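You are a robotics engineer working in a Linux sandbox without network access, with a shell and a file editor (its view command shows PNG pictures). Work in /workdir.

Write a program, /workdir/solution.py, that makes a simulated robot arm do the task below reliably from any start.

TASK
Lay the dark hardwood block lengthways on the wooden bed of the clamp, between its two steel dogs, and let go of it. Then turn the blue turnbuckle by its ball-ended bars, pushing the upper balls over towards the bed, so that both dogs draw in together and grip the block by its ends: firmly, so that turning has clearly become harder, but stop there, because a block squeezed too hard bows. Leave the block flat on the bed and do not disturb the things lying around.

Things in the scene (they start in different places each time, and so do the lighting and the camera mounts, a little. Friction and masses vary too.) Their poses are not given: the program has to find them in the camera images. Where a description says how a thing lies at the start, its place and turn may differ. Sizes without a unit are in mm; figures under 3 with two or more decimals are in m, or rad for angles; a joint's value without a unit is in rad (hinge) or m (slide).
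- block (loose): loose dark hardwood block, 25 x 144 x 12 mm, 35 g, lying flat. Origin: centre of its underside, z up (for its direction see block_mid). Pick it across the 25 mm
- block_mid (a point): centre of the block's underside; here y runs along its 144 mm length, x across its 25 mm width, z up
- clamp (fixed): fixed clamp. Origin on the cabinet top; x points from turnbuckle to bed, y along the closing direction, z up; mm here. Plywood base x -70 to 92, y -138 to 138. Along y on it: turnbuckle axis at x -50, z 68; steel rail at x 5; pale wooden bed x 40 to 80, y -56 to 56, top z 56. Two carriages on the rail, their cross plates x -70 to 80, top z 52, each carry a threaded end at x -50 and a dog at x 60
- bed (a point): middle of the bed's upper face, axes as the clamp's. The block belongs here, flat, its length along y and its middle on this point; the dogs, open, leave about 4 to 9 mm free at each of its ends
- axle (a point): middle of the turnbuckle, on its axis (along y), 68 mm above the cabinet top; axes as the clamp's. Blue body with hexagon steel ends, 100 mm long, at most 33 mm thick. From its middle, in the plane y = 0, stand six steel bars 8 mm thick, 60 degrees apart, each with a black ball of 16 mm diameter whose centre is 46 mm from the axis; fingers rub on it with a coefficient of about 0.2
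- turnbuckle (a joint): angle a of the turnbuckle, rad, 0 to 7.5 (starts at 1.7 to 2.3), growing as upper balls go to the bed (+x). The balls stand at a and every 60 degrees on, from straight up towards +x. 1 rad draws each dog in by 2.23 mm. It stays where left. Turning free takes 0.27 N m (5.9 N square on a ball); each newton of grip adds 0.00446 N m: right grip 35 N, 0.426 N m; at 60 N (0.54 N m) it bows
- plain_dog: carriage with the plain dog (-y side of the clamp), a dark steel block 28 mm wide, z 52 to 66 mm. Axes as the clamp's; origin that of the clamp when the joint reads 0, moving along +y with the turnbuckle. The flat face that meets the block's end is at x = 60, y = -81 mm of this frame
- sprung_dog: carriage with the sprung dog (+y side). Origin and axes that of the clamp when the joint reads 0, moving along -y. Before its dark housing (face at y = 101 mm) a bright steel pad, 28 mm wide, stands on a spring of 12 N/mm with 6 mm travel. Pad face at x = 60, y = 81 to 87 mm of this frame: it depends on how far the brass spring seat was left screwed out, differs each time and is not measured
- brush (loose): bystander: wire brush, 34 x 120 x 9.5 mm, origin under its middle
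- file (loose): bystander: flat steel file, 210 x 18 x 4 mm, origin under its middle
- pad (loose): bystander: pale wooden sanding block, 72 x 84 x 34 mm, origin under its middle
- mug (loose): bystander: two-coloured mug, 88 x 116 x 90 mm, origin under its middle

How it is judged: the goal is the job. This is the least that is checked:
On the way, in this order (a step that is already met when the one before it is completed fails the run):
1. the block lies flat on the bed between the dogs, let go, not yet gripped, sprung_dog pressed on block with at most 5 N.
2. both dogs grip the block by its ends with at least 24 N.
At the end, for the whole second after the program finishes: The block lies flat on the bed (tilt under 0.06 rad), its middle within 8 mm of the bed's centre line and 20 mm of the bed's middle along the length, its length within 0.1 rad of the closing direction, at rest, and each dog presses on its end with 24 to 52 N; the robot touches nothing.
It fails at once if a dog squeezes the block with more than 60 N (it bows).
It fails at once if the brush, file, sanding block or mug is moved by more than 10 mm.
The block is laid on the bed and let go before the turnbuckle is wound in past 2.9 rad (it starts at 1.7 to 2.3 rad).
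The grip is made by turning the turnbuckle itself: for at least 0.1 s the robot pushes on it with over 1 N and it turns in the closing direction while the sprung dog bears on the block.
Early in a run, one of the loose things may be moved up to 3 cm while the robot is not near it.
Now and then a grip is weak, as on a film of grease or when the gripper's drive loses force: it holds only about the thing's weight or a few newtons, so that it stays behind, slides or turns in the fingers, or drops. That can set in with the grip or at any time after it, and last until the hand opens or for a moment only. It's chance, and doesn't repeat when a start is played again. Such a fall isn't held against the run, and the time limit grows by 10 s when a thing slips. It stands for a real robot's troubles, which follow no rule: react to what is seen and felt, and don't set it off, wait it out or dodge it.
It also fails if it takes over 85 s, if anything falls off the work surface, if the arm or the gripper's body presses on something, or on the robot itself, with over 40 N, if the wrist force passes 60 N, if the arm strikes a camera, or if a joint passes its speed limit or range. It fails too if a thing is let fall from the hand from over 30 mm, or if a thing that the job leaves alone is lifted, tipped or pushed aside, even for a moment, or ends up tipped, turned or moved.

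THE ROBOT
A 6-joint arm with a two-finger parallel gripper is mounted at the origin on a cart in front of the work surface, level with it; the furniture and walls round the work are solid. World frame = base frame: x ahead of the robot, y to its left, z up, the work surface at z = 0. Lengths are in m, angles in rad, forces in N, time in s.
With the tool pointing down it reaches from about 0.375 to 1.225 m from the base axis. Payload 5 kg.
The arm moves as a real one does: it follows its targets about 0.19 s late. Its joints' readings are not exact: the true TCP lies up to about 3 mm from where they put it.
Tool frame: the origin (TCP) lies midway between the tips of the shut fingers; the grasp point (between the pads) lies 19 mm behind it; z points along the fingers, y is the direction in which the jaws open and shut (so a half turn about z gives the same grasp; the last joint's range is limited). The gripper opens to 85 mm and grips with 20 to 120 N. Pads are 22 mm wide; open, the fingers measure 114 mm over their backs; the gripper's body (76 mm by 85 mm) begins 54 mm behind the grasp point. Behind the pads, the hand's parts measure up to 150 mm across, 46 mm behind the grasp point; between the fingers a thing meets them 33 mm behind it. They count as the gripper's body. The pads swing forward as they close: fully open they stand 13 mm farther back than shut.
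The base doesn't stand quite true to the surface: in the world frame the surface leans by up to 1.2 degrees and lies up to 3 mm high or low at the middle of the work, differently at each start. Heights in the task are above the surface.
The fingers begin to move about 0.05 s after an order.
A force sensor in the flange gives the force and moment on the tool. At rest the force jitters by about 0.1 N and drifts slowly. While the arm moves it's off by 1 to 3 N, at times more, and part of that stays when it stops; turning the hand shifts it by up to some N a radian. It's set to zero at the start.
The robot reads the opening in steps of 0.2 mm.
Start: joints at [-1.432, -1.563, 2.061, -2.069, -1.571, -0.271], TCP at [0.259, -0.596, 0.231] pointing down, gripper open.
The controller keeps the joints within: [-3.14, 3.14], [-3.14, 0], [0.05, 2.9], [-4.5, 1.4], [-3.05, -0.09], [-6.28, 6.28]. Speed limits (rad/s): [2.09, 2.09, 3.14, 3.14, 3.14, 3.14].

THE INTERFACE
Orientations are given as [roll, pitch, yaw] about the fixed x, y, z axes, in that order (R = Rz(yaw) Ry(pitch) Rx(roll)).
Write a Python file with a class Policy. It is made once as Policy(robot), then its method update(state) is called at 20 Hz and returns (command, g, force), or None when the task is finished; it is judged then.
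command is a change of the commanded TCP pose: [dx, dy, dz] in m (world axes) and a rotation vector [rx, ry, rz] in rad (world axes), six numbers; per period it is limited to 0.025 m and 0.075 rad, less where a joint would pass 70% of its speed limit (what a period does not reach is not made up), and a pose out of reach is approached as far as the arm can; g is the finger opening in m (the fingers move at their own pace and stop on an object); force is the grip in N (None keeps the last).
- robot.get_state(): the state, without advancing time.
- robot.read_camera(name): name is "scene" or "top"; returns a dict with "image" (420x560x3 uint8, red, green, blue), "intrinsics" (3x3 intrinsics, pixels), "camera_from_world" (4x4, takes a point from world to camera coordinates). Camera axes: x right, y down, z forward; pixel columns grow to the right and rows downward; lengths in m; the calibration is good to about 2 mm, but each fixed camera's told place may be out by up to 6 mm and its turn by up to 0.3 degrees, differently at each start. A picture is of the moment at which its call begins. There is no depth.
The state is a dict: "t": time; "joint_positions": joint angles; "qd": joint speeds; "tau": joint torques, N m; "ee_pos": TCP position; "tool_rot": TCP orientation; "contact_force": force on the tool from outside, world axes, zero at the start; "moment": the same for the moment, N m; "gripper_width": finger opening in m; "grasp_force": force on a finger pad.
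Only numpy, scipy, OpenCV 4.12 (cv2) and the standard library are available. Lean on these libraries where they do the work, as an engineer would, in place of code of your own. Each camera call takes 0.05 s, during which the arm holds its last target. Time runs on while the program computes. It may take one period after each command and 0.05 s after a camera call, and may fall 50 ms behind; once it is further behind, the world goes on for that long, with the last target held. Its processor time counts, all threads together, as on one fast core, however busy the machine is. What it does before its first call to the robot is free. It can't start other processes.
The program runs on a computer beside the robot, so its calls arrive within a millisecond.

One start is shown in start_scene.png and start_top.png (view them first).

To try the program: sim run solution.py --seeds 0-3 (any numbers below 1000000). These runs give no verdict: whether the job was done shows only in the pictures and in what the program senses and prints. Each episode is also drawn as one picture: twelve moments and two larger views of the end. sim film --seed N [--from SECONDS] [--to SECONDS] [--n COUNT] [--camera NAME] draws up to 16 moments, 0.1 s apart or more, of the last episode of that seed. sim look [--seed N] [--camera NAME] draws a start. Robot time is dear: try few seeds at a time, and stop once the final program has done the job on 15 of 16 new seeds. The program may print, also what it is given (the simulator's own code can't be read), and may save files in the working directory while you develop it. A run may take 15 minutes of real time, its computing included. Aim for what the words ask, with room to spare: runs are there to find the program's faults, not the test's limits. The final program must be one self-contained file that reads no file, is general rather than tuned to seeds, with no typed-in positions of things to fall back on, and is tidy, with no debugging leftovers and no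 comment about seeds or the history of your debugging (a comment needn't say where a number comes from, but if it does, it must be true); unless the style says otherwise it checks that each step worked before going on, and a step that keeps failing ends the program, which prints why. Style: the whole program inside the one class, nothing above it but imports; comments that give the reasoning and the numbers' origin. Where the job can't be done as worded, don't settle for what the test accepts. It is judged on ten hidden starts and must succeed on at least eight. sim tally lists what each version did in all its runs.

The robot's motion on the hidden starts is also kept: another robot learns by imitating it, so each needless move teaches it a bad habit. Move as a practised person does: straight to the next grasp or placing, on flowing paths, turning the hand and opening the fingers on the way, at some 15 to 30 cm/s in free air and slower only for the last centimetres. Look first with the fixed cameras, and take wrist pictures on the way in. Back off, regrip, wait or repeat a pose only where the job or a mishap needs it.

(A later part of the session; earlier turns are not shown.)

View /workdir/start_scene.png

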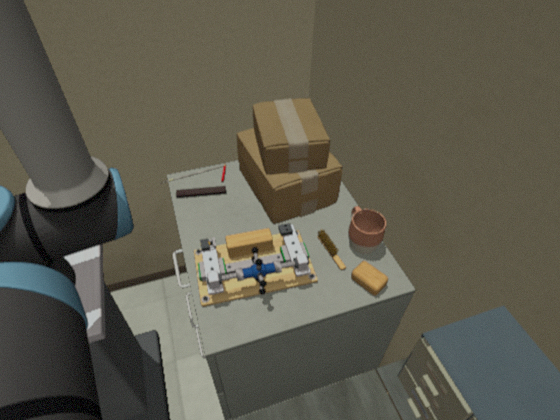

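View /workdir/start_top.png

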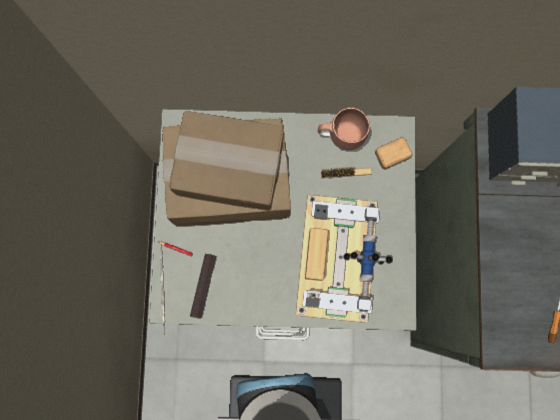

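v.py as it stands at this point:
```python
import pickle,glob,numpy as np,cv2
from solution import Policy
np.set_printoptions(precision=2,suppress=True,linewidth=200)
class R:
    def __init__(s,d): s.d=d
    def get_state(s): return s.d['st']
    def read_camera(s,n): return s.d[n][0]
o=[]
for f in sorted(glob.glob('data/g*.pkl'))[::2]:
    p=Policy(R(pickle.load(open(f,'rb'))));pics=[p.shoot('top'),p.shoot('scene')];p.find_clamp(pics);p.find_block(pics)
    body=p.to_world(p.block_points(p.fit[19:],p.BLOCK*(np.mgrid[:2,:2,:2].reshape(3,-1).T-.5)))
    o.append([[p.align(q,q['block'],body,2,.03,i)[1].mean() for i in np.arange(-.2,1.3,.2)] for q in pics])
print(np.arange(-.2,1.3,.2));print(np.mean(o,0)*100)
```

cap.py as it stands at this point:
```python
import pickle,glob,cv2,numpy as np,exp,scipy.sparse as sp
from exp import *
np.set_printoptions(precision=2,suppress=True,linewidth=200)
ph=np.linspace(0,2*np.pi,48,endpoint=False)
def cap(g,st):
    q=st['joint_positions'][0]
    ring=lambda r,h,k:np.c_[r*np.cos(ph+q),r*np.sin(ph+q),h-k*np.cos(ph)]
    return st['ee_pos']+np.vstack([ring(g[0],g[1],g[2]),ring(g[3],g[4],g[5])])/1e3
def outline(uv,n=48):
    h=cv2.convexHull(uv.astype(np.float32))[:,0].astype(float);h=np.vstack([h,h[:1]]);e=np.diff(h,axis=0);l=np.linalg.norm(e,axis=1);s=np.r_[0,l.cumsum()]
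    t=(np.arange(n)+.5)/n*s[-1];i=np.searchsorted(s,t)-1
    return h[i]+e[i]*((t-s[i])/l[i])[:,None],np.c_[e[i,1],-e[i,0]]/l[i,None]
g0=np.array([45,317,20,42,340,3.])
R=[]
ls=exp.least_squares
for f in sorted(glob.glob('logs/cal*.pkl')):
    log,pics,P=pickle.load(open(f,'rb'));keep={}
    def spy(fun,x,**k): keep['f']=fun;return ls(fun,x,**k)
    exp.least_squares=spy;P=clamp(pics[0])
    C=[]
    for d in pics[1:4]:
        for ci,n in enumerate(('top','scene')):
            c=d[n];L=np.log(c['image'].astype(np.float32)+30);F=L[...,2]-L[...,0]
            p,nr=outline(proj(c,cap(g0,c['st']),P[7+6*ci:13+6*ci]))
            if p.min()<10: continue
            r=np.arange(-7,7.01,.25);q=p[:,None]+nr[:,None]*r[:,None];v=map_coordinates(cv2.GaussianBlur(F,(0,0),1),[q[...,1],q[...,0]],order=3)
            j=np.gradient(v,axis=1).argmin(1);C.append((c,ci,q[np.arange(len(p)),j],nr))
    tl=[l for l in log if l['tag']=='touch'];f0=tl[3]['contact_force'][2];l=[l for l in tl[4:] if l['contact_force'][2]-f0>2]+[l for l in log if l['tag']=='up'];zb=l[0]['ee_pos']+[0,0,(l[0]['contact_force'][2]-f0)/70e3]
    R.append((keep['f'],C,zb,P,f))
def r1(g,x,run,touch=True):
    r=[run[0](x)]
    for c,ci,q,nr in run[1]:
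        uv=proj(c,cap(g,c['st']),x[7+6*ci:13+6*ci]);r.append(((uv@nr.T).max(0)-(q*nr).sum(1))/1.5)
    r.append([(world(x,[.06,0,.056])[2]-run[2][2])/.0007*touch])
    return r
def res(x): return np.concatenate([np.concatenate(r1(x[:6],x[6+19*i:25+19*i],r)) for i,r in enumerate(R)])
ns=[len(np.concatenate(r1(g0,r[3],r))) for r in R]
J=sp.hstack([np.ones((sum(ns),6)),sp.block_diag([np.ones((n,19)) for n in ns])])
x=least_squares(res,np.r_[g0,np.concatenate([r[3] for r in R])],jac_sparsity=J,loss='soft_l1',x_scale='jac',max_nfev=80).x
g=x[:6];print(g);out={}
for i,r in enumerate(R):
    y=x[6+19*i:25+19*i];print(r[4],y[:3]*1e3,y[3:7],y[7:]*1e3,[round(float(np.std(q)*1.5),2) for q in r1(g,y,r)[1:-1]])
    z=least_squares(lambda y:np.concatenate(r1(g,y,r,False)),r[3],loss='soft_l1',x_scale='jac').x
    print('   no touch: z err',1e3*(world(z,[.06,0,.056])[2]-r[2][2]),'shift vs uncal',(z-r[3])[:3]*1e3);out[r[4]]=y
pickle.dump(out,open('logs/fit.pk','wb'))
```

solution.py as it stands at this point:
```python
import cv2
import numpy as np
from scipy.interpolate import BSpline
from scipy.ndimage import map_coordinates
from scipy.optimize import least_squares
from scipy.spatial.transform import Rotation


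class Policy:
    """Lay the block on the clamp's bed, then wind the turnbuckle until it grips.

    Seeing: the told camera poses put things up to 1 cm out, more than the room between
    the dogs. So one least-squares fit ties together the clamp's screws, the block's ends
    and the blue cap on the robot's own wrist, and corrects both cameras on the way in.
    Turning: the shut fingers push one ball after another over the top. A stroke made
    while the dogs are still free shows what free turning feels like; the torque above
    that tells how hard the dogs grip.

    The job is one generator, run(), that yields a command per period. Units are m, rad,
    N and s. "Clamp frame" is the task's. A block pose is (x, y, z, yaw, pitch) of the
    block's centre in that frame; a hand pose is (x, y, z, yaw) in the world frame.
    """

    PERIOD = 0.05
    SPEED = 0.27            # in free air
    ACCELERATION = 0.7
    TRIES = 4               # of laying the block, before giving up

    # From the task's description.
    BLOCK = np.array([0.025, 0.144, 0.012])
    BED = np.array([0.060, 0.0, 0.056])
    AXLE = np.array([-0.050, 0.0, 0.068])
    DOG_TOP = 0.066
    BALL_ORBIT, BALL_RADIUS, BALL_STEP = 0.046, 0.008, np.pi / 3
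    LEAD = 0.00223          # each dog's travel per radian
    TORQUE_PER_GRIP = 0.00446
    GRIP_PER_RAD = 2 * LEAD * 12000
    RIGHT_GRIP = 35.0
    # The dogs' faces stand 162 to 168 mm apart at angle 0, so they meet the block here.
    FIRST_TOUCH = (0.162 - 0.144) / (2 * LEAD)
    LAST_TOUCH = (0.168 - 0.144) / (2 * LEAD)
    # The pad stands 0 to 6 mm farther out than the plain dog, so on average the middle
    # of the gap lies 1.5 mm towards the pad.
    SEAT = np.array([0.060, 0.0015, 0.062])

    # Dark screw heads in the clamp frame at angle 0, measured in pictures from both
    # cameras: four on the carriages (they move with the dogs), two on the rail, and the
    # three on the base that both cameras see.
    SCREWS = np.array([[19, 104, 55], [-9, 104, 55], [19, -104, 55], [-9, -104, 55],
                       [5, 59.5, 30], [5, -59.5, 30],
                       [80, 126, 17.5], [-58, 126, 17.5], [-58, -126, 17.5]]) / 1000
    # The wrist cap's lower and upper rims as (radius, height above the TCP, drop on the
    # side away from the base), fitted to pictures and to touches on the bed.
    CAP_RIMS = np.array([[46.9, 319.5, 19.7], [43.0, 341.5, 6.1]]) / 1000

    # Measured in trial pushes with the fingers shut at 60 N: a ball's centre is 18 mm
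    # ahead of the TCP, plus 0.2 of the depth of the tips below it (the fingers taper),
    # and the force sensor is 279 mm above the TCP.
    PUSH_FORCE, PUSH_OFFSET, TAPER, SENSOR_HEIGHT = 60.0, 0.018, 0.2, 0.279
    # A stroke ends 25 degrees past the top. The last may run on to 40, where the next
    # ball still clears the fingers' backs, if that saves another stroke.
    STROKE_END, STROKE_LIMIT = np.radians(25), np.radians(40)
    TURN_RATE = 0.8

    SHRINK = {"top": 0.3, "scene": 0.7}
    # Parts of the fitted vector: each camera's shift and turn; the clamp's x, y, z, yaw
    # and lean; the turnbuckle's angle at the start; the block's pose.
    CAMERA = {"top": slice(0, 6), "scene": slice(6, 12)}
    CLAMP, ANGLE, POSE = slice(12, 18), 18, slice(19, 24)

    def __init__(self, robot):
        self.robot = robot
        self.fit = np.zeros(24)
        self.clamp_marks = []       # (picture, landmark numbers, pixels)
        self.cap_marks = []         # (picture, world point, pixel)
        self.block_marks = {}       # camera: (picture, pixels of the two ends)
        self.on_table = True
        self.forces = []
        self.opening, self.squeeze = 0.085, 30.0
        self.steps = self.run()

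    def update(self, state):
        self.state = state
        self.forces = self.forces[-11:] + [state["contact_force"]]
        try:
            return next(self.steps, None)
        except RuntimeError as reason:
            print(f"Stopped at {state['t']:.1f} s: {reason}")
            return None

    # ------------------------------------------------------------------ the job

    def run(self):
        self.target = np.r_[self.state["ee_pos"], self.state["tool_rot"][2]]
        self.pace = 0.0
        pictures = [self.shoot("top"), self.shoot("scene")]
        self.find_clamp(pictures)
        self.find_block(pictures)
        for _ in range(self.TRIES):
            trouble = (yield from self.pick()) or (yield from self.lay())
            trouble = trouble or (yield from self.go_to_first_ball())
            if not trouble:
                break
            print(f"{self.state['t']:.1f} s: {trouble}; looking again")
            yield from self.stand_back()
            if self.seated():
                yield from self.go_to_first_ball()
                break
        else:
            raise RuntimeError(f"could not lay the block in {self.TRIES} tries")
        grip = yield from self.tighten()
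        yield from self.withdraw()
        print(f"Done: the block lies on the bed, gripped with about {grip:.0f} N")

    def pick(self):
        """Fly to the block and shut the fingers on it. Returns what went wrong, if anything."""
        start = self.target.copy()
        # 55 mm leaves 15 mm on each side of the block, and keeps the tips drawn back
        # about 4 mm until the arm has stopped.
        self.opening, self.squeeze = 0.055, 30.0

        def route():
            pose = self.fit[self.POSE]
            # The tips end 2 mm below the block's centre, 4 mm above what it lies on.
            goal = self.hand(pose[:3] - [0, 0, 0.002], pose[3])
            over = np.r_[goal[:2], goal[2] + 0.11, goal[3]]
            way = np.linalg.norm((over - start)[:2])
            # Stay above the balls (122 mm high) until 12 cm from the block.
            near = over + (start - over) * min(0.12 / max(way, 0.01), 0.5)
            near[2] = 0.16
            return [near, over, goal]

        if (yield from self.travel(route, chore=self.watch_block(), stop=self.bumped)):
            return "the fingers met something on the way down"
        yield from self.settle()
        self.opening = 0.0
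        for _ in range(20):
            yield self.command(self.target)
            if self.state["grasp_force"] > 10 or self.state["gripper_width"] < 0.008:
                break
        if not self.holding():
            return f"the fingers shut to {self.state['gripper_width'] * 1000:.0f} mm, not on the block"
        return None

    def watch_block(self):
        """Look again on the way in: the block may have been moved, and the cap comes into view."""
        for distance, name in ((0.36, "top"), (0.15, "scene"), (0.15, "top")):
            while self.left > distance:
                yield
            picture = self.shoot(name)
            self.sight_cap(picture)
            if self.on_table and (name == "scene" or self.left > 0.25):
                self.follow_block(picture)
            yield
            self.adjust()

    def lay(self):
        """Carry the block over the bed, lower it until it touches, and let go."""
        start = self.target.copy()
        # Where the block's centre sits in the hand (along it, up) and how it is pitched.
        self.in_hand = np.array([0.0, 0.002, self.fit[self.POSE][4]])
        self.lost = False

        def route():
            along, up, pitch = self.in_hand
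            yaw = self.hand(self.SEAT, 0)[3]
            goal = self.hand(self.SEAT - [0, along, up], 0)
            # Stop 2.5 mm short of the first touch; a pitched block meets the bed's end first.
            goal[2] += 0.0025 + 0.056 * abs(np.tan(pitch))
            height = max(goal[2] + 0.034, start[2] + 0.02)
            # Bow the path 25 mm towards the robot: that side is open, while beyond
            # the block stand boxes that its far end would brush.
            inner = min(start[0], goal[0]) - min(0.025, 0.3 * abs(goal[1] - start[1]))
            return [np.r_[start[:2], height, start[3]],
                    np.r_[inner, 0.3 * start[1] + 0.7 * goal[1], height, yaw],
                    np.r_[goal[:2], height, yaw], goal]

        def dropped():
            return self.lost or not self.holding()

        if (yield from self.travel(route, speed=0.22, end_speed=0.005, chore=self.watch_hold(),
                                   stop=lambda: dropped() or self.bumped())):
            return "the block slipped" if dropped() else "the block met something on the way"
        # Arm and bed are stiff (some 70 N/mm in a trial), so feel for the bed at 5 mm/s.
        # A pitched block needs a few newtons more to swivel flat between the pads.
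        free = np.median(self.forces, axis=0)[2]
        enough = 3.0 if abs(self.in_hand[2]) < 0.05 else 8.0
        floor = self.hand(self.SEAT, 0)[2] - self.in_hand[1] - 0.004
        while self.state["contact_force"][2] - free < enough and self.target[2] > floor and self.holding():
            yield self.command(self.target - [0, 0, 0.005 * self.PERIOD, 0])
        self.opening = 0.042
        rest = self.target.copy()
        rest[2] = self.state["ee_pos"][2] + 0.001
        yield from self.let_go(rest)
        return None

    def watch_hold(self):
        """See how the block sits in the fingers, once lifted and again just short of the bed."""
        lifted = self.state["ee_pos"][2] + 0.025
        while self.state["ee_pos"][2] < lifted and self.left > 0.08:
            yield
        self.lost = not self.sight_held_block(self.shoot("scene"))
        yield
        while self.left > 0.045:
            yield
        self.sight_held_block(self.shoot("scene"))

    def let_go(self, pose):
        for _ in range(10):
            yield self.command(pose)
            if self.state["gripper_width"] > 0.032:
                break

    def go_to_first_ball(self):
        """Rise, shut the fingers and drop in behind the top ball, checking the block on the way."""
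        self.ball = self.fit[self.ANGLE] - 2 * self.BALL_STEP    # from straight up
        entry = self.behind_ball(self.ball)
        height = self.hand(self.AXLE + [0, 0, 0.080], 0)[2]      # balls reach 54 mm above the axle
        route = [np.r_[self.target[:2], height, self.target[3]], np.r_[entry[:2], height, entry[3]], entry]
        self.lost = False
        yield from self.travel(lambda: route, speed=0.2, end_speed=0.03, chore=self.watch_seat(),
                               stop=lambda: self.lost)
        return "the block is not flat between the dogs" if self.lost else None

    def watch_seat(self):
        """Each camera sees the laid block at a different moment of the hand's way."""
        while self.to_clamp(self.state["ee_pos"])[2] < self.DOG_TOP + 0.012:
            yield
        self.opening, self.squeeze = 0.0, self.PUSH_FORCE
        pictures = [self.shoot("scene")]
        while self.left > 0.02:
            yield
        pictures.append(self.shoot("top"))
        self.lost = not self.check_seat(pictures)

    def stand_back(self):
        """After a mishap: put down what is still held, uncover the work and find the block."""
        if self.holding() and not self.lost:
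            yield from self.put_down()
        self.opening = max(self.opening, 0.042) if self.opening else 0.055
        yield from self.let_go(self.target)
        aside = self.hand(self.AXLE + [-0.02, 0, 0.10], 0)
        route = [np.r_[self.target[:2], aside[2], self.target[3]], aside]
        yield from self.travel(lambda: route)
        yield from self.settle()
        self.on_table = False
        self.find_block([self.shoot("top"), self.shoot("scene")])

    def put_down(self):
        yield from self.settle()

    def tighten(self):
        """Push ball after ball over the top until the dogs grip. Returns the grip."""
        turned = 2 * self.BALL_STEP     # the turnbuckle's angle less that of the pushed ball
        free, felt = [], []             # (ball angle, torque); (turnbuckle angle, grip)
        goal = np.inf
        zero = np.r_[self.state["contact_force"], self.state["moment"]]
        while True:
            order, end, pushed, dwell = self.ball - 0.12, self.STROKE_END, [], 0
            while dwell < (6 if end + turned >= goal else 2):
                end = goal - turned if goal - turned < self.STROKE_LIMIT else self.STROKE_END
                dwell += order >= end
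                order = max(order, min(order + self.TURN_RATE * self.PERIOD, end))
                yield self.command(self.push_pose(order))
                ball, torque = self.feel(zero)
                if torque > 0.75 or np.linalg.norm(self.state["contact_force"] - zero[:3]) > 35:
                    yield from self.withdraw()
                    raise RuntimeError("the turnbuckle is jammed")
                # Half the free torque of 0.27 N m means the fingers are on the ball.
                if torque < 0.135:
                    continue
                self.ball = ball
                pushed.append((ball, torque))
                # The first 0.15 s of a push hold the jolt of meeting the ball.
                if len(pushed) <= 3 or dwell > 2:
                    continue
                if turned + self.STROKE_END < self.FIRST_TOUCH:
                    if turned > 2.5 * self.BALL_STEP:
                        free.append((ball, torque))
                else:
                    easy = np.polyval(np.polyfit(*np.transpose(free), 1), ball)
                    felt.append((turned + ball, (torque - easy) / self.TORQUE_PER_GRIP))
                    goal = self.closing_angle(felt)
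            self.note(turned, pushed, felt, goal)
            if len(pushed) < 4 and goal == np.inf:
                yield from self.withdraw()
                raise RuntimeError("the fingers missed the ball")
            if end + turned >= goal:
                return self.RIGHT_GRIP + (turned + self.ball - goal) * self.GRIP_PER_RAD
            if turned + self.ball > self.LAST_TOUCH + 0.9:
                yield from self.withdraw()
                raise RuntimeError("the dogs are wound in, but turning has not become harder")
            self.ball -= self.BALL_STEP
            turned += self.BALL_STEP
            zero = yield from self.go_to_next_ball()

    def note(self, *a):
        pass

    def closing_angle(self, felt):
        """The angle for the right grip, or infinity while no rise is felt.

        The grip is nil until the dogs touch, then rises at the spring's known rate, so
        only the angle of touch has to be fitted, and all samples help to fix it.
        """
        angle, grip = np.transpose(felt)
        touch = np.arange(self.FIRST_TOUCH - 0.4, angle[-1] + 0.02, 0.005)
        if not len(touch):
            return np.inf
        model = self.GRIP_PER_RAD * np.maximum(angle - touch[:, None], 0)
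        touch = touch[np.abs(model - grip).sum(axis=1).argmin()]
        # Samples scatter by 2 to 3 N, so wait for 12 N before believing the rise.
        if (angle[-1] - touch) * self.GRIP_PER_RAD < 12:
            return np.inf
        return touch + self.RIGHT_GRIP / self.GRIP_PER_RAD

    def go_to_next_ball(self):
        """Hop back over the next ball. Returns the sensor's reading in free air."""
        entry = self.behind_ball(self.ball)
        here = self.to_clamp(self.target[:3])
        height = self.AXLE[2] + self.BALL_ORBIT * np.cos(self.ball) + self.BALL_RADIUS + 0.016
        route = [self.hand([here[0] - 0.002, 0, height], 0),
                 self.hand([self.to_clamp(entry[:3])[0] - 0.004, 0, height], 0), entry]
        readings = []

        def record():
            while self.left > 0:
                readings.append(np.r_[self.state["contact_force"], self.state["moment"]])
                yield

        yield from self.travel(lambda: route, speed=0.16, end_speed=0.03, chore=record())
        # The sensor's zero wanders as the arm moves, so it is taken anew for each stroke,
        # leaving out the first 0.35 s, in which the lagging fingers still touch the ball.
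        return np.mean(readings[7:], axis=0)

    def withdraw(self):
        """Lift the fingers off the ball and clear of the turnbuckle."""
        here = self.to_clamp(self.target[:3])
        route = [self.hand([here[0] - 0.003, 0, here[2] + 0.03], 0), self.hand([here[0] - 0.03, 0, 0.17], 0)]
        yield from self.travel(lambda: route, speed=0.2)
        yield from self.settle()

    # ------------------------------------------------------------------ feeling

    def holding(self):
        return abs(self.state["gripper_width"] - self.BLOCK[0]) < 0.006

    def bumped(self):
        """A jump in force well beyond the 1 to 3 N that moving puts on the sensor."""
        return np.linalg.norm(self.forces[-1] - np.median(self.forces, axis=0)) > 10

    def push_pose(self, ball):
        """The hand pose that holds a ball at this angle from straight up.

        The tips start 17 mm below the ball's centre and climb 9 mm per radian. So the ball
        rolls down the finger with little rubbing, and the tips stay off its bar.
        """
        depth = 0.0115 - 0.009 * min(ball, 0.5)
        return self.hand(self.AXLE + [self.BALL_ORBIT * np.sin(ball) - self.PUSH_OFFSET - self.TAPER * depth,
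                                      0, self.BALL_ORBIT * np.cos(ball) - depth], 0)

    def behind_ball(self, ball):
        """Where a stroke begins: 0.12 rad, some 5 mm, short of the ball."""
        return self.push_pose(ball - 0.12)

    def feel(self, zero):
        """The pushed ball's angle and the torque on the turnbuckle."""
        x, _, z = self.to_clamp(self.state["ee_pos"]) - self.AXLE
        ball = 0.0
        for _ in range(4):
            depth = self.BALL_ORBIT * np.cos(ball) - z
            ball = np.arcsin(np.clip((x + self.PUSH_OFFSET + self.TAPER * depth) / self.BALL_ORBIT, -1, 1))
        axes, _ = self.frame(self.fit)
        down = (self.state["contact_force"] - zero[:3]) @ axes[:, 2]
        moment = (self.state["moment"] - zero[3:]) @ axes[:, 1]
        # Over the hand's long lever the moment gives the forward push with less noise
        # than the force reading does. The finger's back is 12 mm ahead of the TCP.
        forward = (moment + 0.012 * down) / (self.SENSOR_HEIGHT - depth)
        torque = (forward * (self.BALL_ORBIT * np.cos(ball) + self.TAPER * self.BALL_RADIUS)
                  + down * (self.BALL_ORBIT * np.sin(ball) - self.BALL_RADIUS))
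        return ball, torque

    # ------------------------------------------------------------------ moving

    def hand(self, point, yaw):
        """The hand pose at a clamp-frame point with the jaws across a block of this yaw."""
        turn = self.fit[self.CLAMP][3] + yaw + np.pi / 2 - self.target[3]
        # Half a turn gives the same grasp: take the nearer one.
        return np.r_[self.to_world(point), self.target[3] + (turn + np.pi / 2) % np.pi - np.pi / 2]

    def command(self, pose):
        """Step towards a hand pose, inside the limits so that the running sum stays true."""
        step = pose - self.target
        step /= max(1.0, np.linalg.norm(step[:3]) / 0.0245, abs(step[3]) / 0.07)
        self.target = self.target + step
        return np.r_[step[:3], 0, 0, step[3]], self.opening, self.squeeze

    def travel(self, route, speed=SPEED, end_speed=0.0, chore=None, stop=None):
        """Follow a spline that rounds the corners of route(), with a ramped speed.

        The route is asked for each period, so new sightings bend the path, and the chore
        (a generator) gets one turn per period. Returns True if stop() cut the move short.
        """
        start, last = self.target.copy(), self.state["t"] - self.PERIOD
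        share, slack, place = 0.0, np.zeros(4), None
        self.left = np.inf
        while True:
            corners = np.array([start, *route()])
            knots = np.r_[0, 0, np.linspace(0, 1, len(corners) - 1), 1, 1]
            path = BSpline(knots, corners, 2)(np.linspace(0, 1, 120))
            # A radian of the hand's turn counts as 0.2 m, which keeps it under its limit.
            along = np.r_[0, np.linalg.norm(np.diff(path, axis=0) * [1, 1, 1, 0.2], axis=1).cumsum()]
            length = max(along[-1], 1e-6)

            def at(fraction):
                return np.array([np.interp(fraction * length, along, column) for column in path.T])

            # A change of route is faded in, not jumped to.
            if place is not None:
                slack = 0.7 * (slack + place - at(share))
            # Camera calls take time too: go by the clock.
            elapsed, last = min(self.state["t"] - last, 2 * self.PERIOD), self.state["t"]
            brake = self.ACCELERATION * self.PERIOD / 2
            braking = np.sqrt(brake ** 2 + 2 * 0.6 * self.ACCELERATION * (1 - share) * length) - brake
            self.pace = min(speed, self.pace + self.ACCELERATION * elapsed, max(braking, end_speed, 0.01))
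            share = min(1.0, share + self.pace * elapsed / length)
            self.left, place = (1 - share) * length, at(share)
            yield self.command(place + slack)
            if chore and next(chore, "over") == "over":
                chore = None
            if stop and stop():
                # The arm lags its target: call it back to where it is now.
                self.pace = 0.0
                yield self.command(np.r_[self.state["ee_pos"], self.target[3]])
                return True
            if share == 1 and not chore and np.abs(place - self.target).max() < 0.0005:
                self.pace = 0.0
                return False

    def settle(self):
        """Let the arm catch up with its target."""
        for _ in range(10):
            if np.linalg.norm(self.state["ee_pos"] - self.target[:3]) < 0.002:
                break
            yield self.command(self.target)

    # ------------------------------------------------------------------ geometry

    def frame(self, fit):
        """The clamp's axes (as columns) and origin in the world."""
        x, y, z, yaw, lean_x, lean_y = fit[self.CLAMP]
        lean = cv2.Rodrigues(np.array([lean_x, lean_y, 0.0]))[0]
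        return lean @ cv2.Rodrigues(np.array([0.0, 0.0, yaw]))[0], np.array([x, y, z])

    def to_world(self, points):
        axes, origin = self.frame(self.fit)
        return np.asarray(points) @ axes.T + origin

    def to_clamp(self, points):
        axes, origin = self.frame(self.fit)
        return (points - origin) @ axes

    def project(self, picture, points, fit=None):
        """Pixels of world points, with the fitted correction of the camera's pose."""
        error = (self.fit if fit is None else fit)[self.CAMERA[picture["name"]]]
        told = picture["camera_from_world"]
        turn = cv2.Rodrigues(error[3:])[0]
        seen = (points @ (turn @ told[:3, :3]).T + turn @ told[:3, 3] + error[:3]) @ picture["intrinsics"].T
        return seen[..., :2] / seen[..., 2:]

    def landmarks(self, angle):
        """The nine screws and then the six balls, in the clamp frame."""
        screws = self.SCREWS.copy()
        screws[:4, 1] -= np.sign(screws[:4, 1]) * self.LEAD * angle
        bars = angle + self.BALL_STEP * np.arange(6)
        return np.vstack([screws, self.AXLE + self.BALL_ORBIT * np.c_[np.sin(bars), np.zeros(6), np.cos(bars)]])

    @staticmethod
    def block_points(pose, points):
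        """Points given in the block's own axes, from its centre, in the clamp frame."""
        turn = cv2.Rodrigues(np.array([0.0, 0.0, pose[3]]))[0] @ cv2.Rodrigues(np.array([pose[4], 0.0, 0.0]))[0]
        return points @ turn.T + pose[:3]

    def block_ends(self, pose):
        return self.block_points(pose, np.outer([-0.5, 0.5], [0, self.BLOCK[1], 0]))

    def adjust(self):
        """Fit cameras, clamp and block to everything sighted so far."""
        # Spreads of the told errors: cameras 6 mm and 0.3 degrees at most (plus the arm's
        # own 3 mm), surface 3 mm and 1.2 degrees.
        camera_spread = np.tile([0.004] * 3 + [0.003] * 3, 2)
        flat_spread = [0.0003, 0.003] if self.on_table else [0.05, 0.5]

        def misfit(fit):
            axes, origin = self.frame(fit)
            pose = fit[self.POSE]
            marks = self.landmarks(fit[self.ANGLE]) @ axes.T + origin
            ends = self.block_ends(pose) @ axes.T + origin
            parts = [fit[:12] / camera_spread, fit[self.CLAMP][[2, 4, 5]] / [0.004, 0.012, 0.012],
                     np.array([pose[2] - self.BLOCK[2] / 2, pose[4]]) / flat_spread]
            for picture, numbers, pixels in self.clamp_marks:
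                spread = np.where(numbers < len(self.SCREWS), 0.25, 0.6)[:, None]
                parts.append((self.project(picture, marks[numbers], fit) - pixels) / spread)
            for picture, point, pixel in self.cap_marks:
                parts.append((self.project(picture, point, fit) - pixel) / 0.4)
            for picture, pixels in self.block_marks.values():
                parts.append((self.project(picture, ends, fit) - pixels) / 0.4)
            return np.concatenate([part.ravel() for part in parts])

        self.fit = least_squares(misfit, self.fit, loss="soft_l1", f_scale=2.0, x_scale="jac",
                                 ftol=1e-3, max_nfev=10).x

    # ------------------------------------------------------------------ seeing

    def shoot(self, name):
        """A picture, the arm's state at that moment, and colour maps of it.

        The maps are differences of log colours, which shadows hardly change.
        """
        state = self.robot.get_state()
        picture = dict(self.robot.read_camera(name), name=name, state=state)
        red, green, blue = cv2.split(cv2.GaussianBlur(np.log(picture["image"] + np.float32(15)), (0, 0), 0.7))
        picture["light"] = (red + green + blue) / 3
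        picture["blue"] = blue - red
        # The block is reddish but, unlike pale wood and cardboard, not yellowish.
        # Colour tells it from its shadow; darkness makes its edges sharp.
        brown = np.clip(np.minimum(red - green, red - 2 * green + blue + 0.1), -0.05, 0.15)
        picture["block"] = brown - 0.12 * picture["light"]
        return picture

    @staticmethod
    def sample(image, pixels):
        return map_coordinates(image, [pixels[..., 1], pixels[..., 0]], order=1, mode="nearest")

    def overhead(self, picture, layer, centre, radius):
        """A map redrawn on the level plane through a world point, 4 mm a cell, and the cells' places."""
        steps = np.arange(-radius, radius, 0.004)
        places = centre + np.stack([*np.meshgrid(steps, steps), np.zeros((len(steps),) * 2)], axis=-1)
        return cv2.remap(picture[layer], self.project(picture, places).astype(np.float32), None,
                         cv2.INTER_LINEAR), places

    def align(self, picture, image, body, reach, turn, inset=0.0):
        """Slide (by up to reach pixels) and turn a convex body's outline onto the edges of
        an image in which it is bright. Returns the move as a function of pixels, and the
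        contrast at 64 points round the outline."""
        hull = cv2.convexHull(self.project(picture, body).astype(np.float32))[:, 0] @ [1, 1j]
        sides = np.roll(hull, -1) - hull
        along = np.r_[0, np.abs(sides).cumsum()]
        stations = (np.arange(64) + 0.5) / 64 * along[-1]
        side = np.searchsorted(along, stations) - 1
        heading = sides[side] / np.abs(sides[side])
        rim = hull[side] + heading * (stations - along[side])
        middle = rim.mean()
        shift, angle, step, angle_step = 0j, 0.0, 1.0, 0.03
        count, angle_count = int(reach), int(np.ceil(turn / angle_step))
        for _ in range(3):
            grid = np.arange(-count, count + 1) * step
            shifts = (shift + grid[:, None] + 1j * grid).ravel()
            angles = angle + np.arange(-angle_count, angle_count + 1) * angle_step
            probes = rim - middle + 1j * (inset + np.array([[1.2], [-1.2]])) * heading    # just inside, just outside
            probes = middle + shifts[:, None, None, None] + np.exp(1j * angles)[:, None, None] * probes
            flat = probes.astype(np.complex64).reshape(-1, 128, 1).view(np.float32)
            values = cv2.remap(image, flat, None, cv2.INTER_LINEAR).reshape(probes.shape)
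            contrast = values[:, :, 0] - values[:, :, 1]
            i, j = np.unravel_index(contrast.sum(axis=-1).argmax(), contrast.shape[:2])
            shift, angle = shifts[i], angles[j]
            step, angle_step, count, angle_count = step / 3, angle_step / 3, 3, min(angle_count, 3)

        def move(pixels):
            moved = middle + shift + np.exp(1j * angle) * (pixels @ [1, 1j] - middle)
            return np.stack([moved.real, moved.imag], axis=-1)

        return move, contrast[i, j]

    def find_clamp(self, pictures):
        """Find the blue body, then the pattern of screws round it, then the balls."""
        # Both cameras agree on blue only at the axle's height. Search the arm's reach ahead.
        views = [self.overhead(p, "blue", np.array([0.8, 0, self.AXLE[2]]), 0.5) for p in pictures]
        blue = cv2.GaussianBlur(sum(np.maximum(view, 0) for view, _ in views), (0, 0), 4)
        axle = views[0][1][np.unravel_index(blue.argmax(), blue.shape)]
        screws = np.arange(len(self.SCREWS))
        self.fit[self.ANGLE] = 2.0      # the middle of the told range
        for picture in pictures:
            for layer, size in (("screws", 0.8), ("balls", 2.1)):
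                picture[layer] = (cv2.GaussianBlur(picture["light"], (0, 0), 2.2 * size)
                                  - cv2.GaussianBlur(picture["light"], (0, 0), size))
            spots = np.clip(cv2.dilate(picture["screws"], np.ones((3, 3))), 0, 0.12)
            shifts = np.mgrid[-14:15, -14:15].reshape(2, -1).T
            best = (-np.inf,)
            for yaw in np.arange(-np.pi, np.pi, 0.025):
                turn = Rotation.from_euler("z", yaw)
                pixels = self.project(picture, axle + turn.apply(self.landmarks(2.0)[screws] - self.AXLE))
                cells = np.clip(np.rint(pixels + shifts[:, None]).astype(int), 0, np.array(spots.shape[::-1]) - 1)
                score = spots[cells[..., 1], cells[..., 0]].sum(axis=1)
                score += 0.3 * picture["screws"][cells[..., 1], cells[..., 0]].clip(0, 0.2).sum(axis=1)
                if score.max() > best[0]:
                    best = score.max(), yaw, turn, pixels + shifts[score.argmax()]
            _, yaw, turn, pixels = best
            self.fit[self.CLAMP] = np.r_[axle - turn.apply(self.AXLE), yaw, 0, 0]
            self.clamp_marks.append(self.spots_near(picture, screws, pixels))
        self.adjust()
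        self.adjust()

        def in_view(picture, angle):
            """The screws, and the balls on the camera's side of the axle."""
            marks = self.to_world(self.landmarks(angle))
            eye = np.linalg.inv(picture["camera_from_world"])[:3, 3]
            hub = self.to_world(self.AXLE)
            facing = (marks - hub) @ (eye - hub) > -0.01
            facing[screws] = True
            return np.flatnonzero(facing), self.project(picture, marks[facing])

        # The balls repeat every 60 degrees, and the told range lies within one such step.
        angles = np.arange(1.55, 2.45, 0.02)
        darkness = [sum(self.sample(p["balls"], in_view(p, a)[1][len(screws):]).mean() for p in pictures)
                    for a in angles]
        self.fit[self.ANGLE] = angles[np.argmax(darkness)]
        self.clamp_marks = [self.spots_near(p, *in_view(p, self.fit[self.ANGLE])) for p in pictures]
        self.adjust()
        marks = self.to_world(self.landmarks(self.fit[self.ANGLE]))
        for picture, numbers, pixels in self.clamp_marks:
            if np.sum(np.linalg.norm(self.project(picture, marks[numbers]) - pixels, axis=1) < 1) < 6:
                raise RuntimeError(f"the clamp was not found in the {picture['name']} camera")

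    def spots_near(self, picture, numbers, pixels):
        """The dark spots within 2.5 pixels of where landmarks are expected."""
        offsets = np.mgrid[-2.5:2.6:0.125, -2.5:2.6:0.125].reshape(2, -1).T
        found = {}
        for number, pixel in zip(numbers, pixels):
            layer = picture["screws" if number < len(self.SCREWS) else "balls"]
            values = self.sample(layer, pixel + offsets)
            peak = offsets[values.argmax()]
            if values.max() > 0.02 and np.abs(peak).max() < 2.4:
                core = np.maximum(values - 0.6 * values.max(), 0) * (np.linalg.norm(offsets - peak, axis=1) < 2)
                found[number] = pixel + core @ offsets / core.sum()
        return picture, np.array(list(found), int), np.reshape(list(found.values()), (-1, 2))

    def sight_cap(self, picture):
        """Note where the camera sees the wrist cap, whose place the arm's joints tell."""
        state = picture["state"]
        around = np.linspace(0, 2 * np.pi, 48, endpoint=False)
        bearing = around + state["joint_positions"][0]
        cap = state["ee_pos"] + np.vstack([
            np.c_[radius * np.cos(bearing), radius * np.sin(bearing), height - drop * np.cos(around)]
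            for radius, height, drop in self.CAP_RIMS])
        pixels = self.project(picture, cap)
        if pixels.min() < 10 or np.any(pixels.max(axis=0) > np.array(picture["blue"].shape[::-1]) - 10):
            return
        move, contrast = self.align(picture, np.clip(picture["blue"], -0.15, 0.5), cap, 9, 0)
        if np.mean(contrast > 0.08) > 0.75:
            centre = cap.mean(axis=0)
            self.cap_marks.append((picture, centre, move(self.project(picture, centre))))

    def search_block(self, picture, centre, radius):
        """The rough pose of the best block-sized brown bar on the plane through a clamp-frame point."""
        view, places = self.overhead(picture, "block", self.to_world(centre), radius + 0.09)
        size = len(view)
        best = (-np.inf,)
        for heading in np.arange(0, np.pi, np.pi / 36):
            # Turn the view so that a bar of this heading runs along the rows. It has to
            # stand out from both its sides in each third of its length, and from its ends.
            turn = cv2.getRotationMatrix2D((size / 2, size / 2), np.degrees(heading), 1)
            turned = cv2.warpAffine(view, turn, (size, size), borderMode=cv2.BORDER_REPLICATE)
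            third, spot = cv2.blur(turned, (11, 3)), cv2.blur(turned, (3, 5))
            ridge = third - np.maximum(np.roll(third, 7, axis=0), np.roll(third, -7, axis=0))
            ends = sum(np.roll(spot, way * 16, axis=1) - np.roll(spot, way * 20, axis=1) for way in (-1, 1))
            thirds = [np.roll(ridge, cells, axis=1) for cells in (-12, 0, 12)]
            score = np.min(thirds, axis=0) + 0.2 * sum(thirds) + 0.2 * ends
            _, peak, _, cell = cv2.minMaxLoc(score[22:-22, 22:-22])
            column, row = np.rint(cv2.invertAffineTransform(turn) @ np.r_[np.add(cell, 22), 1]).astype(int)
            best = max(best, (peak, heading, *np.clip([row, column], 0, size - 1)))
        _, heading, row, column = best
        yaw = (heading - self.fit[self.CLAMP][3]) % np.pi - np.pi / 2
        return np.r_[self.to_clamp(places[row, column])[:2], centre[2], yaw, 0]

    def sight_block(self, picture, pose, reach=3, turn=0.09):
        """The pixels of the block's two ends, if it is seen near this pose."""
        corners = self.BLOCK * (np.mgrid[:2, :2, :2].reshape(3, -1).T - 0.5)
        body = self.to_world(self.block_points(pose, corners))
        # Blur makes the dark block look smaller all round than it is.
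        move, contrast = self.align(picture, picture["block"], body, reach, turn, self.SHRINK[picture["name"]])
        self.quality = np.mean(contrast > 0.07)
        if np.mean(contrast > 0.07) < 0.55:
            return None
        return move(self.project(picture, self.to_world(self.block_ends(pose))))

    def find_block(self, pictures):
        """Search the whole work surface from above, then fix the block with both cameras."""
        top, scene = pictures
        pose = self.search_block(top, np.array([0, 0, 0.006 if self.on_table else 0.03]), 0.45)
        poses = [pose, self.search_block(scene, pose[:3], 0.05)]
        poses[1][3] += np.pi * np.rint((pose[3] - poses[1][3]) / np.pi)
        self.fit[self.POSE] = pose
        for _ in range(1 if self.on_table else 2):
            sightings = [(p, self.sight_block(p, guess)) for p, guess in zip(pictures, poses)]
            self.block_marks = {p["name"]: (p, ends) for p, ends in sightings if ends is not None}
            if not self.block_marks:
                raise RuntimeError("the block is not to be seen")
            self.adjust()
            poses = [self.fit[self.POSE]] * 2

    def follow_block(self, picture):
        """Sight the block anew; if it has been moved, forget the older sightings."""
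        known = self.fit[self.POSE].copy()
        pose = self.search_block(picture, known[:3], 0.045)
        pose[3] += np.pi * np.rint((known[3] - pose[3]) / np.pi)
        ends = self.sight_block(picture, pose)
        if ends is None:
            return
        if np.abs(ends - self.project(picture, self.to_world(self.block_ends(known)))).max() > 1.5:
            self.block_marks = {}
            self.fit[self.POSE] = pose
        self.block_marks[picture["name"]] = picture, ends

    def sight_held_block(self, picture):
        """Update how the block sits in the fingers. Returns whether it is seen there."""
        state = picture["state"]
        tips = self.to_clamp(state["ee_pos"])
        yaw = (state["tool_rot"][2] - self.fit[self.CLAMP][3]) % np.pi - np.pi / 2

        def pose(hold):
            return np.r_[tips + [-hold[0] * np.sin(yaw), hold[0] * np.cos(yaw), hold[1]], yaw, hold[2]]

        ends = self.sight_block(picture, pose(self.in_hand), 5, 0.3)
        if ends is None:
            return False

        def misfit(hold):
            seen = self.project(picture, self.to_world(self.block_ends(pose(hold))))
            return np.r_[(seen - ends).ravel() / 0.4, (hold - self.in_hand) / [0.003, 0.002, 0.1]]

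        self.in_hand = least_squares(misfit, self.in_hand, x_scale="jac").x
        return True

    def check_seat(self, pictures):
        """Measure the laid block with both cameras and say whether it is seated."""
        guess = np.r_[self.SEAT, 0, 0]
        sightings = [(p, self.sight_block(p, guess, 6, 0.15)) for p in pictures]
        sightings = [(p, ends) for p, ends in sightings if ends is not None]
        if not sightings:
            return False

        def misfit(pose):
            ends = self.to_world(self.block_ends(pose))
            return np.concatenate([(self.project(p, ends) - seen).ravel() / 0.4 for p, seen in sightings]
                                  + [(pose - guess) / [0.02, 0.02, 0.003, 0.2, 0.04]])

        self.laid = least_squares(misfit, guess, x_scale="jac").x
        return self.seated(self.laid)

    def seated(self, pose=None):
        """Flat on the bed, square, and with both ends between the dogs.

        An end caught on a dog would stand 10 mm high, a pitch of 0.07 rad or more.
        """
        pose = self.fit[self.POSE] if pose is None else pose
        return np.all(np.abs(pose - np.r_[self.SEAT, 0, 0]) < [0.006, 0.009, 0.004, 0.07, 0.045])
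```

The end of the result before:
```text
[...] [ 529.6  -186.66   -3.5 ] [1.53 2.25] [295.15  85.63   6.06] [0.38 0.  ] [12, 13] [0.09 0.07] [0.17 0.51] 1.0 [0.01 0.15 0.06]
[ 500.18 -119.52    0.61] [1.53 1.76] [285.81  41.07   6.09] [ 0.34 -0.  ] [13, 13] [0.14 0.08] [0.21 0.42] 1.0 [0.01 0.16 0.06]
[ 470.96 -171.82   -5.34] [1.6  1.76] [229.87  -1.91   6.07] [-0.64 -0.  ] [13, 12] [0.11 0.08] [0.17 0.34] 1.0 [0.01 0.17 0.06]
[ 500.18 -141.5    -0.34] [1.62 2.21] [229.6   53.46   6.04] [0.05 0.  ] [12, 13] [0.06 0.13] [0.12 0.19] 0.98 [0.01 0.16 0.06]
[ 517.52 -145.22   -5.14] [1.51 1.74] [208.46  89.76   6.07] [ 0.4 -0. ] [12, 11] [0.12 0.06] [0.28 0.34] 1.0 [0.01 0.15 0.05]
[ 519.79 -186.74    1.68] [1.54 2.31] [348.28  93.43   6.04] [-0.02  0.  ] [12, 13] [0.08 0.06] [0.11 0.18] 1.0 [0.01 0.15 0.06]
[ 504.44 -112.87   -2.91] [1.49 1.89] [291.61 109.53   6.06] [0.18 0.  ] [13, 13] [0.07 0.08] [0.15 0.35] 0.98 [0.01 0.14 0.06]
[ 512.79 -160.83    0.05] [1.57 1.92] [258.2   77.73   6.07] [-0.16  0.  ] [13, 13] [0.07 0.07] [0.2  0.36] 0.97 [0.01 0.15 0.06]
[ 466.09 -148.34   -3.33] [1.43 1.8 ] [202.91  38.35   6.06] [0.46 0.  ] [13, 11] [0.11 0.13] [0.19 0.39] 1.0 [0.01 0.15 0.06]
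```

```bash
cd /workdir; sed -i 's/"top": 0.3, "scene": 0.7}/"top": 0.3, "scene": 0.8}/' solution.py; cat > cal2.py <<'E'
import pickle,glob,numpy as np,cv2,solution,scipy.sparse as sp
from solution import Policy
from scipy.optimize import least_squares
np.set_printoptions(precision=2,suppress=True,linewidth=200)
class R:
    def get_state(s): return s.d[s.n].get('st') if isinstance(s.d[s.n],dict) else s.d['st']
    def read_camera(s,n): return s.d[n][0] if isinstance(s.d[n],list) else s.d[n]
keep={}
def spy(f,x,**k): keep['f']=f;return least_squares(f,x,**k)
solution.least_squares=spy
def sh(p,d,n): p.robot.d=d;p.robot.n=n;return p.shoot(n)
runs=[]
for f in sorted(glob.glob('data/g*.pkl'))+sorted(glob.glob('logs/cal*.pkl')):
    d=pickle.load(open(f,'rb'));zb=None
    if 'cal' in f:
        log,P,_=d;d=P[0]
        tl=[l for l in log if l['tag']=='touch'];f0=tl[3]['contact_force'][2];l=[l for l in tl[4:] if l['contact_force'][2]-f0>2]+[l for l in log if l['tag']=='up'];zb=l[0]['ee_pos'][2]+(l[0]['contact_force'][2]-f0)/70e3
    p=Policy(R());pics=[sh(p,d,n) for n in('top','scene')];p.find_clamp(pics);p.find_block(pics)
    if zb:
        for d in P[1:3]:
            for n in('top','scene'):p.sight_cap(sh(p,d,n))
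        p.adjust();print(len(p.cap_marks),'z err',1e3*(p.to_world(p.BED)[2]-zb),p.fit[12:15]*1e3,[(p.project(a,b)-c) for a,b,c in p.cap_marks])
    runs.append((p,keep['f'],zb,list(p.cap_marks)))
S0=Policy.SCREWS.copy()
def r1(g,x,r):
    p,f,zb,caps=r;S=S0.copy();g=g/1e3
    for k,I in enumerate((slice(0,4),slice(4,6),slice(6,9))):S[I,2]+=g[k];S[I,0]+=g[3+k];S[I,1]+=np.sign(S[I,1])*g[6+k]
    p.SCREWS=S;p.cap_marks=[(a,b+[0,0,g[9]],c) for a,b,c in caps];p.fit=x
    return np.r_[f(x),0 if zb is None else (p.to_world(p.BED)[2]-zb)/.0005]
x0=np.r_[np.zeros(10),np.concatenate([r[0].fit for r in runs])]
ns=[len(r1(x0[:10],r[0].fit,r)) for r in runs]
J=sp.hstack([np.ones((sum(ns),10)),sp.block_diag([np.ones((n,24)) for n in ns])])
x=least_squares(lambda x:np.concatenate([r1(x[:10],x[10+24*i:34+24*i],r) for i,r in enumerate(runs)]),x0,jac_sparsity=J,loss='soft_l1',f_scale=2,x_scale='jac',max_nfev=60).x
print(x[:10]);X=x[10:].reshape(-1,24);print(X.mean(0)*1e3,X.std(0)*1e3)
E
python3 cal2.py
```

```text
4 z err 0.46472869223980473 [ 472.2  -173.06   -4.92] [array([0.22, 0.19]), array([0.03, 0.14]), array([-0.21, -0.06]), array([ 0.16, -0.19])]
4 z err 0.39308045538468533 [ 484.09 -166.41   -2.69] [array([-0.04, -0.08]), array([-0.05, -0.09]), array([0.14, 0.24]), array([0.27, 0.02])]
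4 z err -1.1784298890633107 [ 500.39 -121.36    0.67] [array([-0.11, -0.02]), array([ 0.05, -0.01]), array([0.15, 0.11]), array([ 0.05, -0.03])]
4 z err -1.7891190955659915 [ 505.22 -144.2     3.69] [array([ 0.2 , -0.04]), array([-0.09, -0.  ]), array([-0.06,  0.04]), array([ 0.19, -0.19])]
4 z err -0.869273272823011 [ 518.22 -146.54   -3.73] [array([0.07, 0.13]), array([-0.09,  0.07]), array([-0.02, -0.03]), array([ 0.24, -0.17])]
4 z err -0.5517841012482871 [ 521.48 -112.03    1.51] [array([ 0.09, -0.  ]), array([-0.06, -0.08]), array([0.06, 0.08]), array([ 0.18, -0.12])]
[-1.18 -1.12 -1.58 -0.48 -0.54 -0.5  -0.01  0.04 -0.   -0.71]
[  -0.66    0.42    1.02    0.13    0.23   -0.14   -0.16    0.35    0.46    0.55   -0.36    0.34  504.02 -145.27   -1.03 1553.16    4.63   -2.48 1955.29  262.74   57.33    6.03   55.27    0.04] [  1.65   1.53   1.85   1.38   1.04   1.47   1.67   1.44   2.15   0.79   1.25   1.37  18.09  24.91   2.89  78.35   8.22  10.07 168.54  47.46  30.32   0.02 409.42   0.14]
```

```bash
cd /workdir; python3 - <<'E'
s=open('solution.py').read()
a=s.index("    SCREWS = ");b=s.index("    # The wrist cap's")
s=s[:a]+'''    SCREWS = np.array([[18.5, 104, 53.8], [-9.5, 104, 53.8], [18.5, -104, 53.8], [-9.5, -104, 53.8],
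                       [4.5, 59.5, 28.9], [4.5, -59.5, 28.9],
                       [79.5, 126, 15.9], [-58.5, 126, 15.9], [-58.5, -126, 15.9]]) / 1000
'''+s[b:]
s=s.replace("319.5, 19.7], [43.0, 341.5","318.8, 19.7], [43.0, 340.8")
open('solution.py','w').write(s)
E
cat > devtail.py <<'E'

import pickle,time
np.set_printoptions(precision=2,suppress=True,linewidth=200)
Base=Policy
class Policy(Base):
    def __init__(s,r):
        super().__init__(r);s.log=[];s.pics=[];s.ph=''
    def P(s,*a): print('%.2f'%s.state['t'],*a)
    def update(s,st):
        c=super().update(st)
        s.log.append(dict(st,cmd=s.target.copy(),ph=s.ph,open=s.opening))
        if c is None:
            s.pics+=[dict(s.robot.read_camera(n),name=n,state=st) for n in('top','scene')]
            name='logs/r%d.pkl'%int(st['t']*100%1000+1000*int(s.fit[12]*1e4));print(name)
            pickle.dump((s.log,s.pics,s.fit),open('/workdir/'+name,'wb'))
        return c
    def shoot(s,n):
        p=super().shoot(n);s.pics.append({k:p[k] for k in('image','intrinsics','camera_from_world','name','state')});return p
    def pick(s):
        s.ph='pick';s.P('block',s.fit[19:22]*1e3,s.fit[22:],'a',round(s.fit[18],2));r=yield from super().pick();s.P('picked',s.fit[19:22]*1e3,s.fit[22:],len(s.cap_marks),list(s.block_marks),s.state['contact_force']-s.forces[0]);return r
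    def lay(s):
        s.ph='lay';r=yield from super().lay();s.P('laid');s.ph='first';return r
    def let_go(s,p):
        s.P('let go',(s.to_clamp(s.state['ee_pos'])-s.SEAT)*1e3,(s.state['contact_force']-s.forces[0]));yield from super().let_go(p)
    def sight_held_block(s,p):
        r=super().sight_held_block(p);s.P('held',r,round(s.quality,2),s.in_hand*1e3);return r
    def seated(s,p=None):
        r=super().seated(p);s.P('seated',r,((s.fit[19:] if p is None else p)-np.r_[s.SEAT,0,0])*1e3);return r
    def closing_angle(s,felt):
        g=super().closing_angle(felt);s.felt=felt;s.goal=g;return g
    def feel(s,z):
        r=super().feel(z);s.ph='push';s.__dict__.setdefault('fe',[]).append(r);return r
    def show(s):
        fe=np.array(s.__dict__.pop('fe',[(0,0)]));k=fe[fe[:,1]>.135]
        if len(k): s.P('stroke',np.degrees(k[[0,-1],0]).round(),(k[::2,1]*1e3).astype(int))
    def go_to_next_ball(s):
        s.show();s.ph='hop';return (yield from super().go_to_next_ball())
    def withdraw(s):
        s.show();s.ph='out'
        if hasattr(s,'felt'): s.P('goal',round(s.goal,2),'last grips',np.array(s.felt)[-8:,1].round())
        yield from super().withdraw()
E
python3 - <<'E'
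s=open('/workdir/solution.py').read()
s=s.replace("            self.note(turned, pushed, felt, goal)\n","").replace("    def note(self, *a):\n        pass\n\n","")
open('/workdir/solution.py','w').write(s)
E
cat solution.py devtail.py > dev.py; sim run dev.py --seeds 0-1
```

```text
seed 0: ran (26.39 s, 0.24 s of it while the program computed)
  peaks (forces smoothed over 0.04 s; joint_speed as a share of its limit): {'wrist_N': 15.32, 'joint_speed': 0.34}
  printed:
    0.00 block [285.17  40.87   6.07] [0.34 0.  ] a 1.74
    4.67 picked [271.75  37.45   6.  ] [0.35 0.  ] 3 ['scene'] [-5.77  1.01 11.66]
    4.78 laid
    4.8 s: the block met something on the way; looking again
    4.78 let go [211.78  35.91 -57.71] [-0.81  0.25 -0.29]
    7.22 seated False [209.87  37.11 -53.   344.77   4.71]
    7.22 block [269.87  38.61   9.  ] [0.34 0.  ] a 1.73
    9.99 picked [269.8   38.62   9.05] [0.34 0.  ] 6 ['top', 'scene'] [-4.33 -0.95  9.3 ]
    10.44 held True 0.81 [-1.12  1.18  4.61]
    11.39 held True 0.88 [-1.33  0.81  4.61]
    12.44 let go [-0.01  1.31  0.1 ] [-3.81  2.69  8.2 ]
    12.59 laid
    13.84 seated True [-0.95  0.35 -0.04 -9.78 -0.46]
    15.39 stroke [-18.  21.] [274 289 286 290 291 289 287 298 288]
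    18.04 stroke [-34.  22.] [338 306 308 285 303 306 302 308 296 289 284 284 268]
    20.64 stroke [-35.  21.] [361 320 322 319 317 310 301 303 294 287 283 300 299]
    22.49 stroke [-36. -14.] [392 374 409 411 433 429]
    23.89 goal 5.05 last grips [18. 22. 19. 23. 26. 29. 28. 28.]
    Done: the block lies on the bed, gripped with about 31 N
    logs/r5003499.pkl
seed 1: ran (22.42 s, 0.17 s of it while the program computed)
  peaks (forces smoothed over 0.04 s; joint_speed as a share of its limit): {'wrist_N': 9.11, 'joint_speed': 0.37}
  printed:
    0.00 block [216.    45.1    6.03] [-0.4  0. ] a 1.86
    4.37 picked [206.71  21.39   6.  ] [-0.4 -0. ] 3 ['scene'] [-5.37  0.7  10.17]
    4.82 held True 0.84 [ 0.74  2.61 17.75]
    5.57 held True 0.91 [ 0.6   2.26 -1.02]
    7.42 let go [ 0.01 -0.71 -5.46] [-0.57 -0.69  0.08]
    7.57 laid
    8.82 seated True [ 0.37 -0.56  1.02 -9.44 -0.75]
    10.22 stroke [-14.  21.] [362 294 285 292 291 286 289 288 272]
    12.87 stroke [-36.  22.] [397 329 310 303 312 309 304 302 296 289 281 288 281 258]
    15.47 stroke [-35.  21.] [309 309 327 305 310 302 298 298 295 289 291 283 276]
    18.07 stroke [-36.  21.] [338 301 306 314 312 318 306 306 297 288 307 316 324]
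    20.07 stroke [-36. -16.] [456 406 413 431 440 433 453]
    20.07 goal 6.02 last grips [12. 23. 22. 25. 27. 29. 29. 32.]
    Done: the block lies on the bed, gripped with about 34 N
    logs/r5210101.pkl
seed 0 drawn, picture: /workdir/pics/film_38_0.png
seed 1 drawn, picture: /workdir/pics/film_38_1.png
2 run
```

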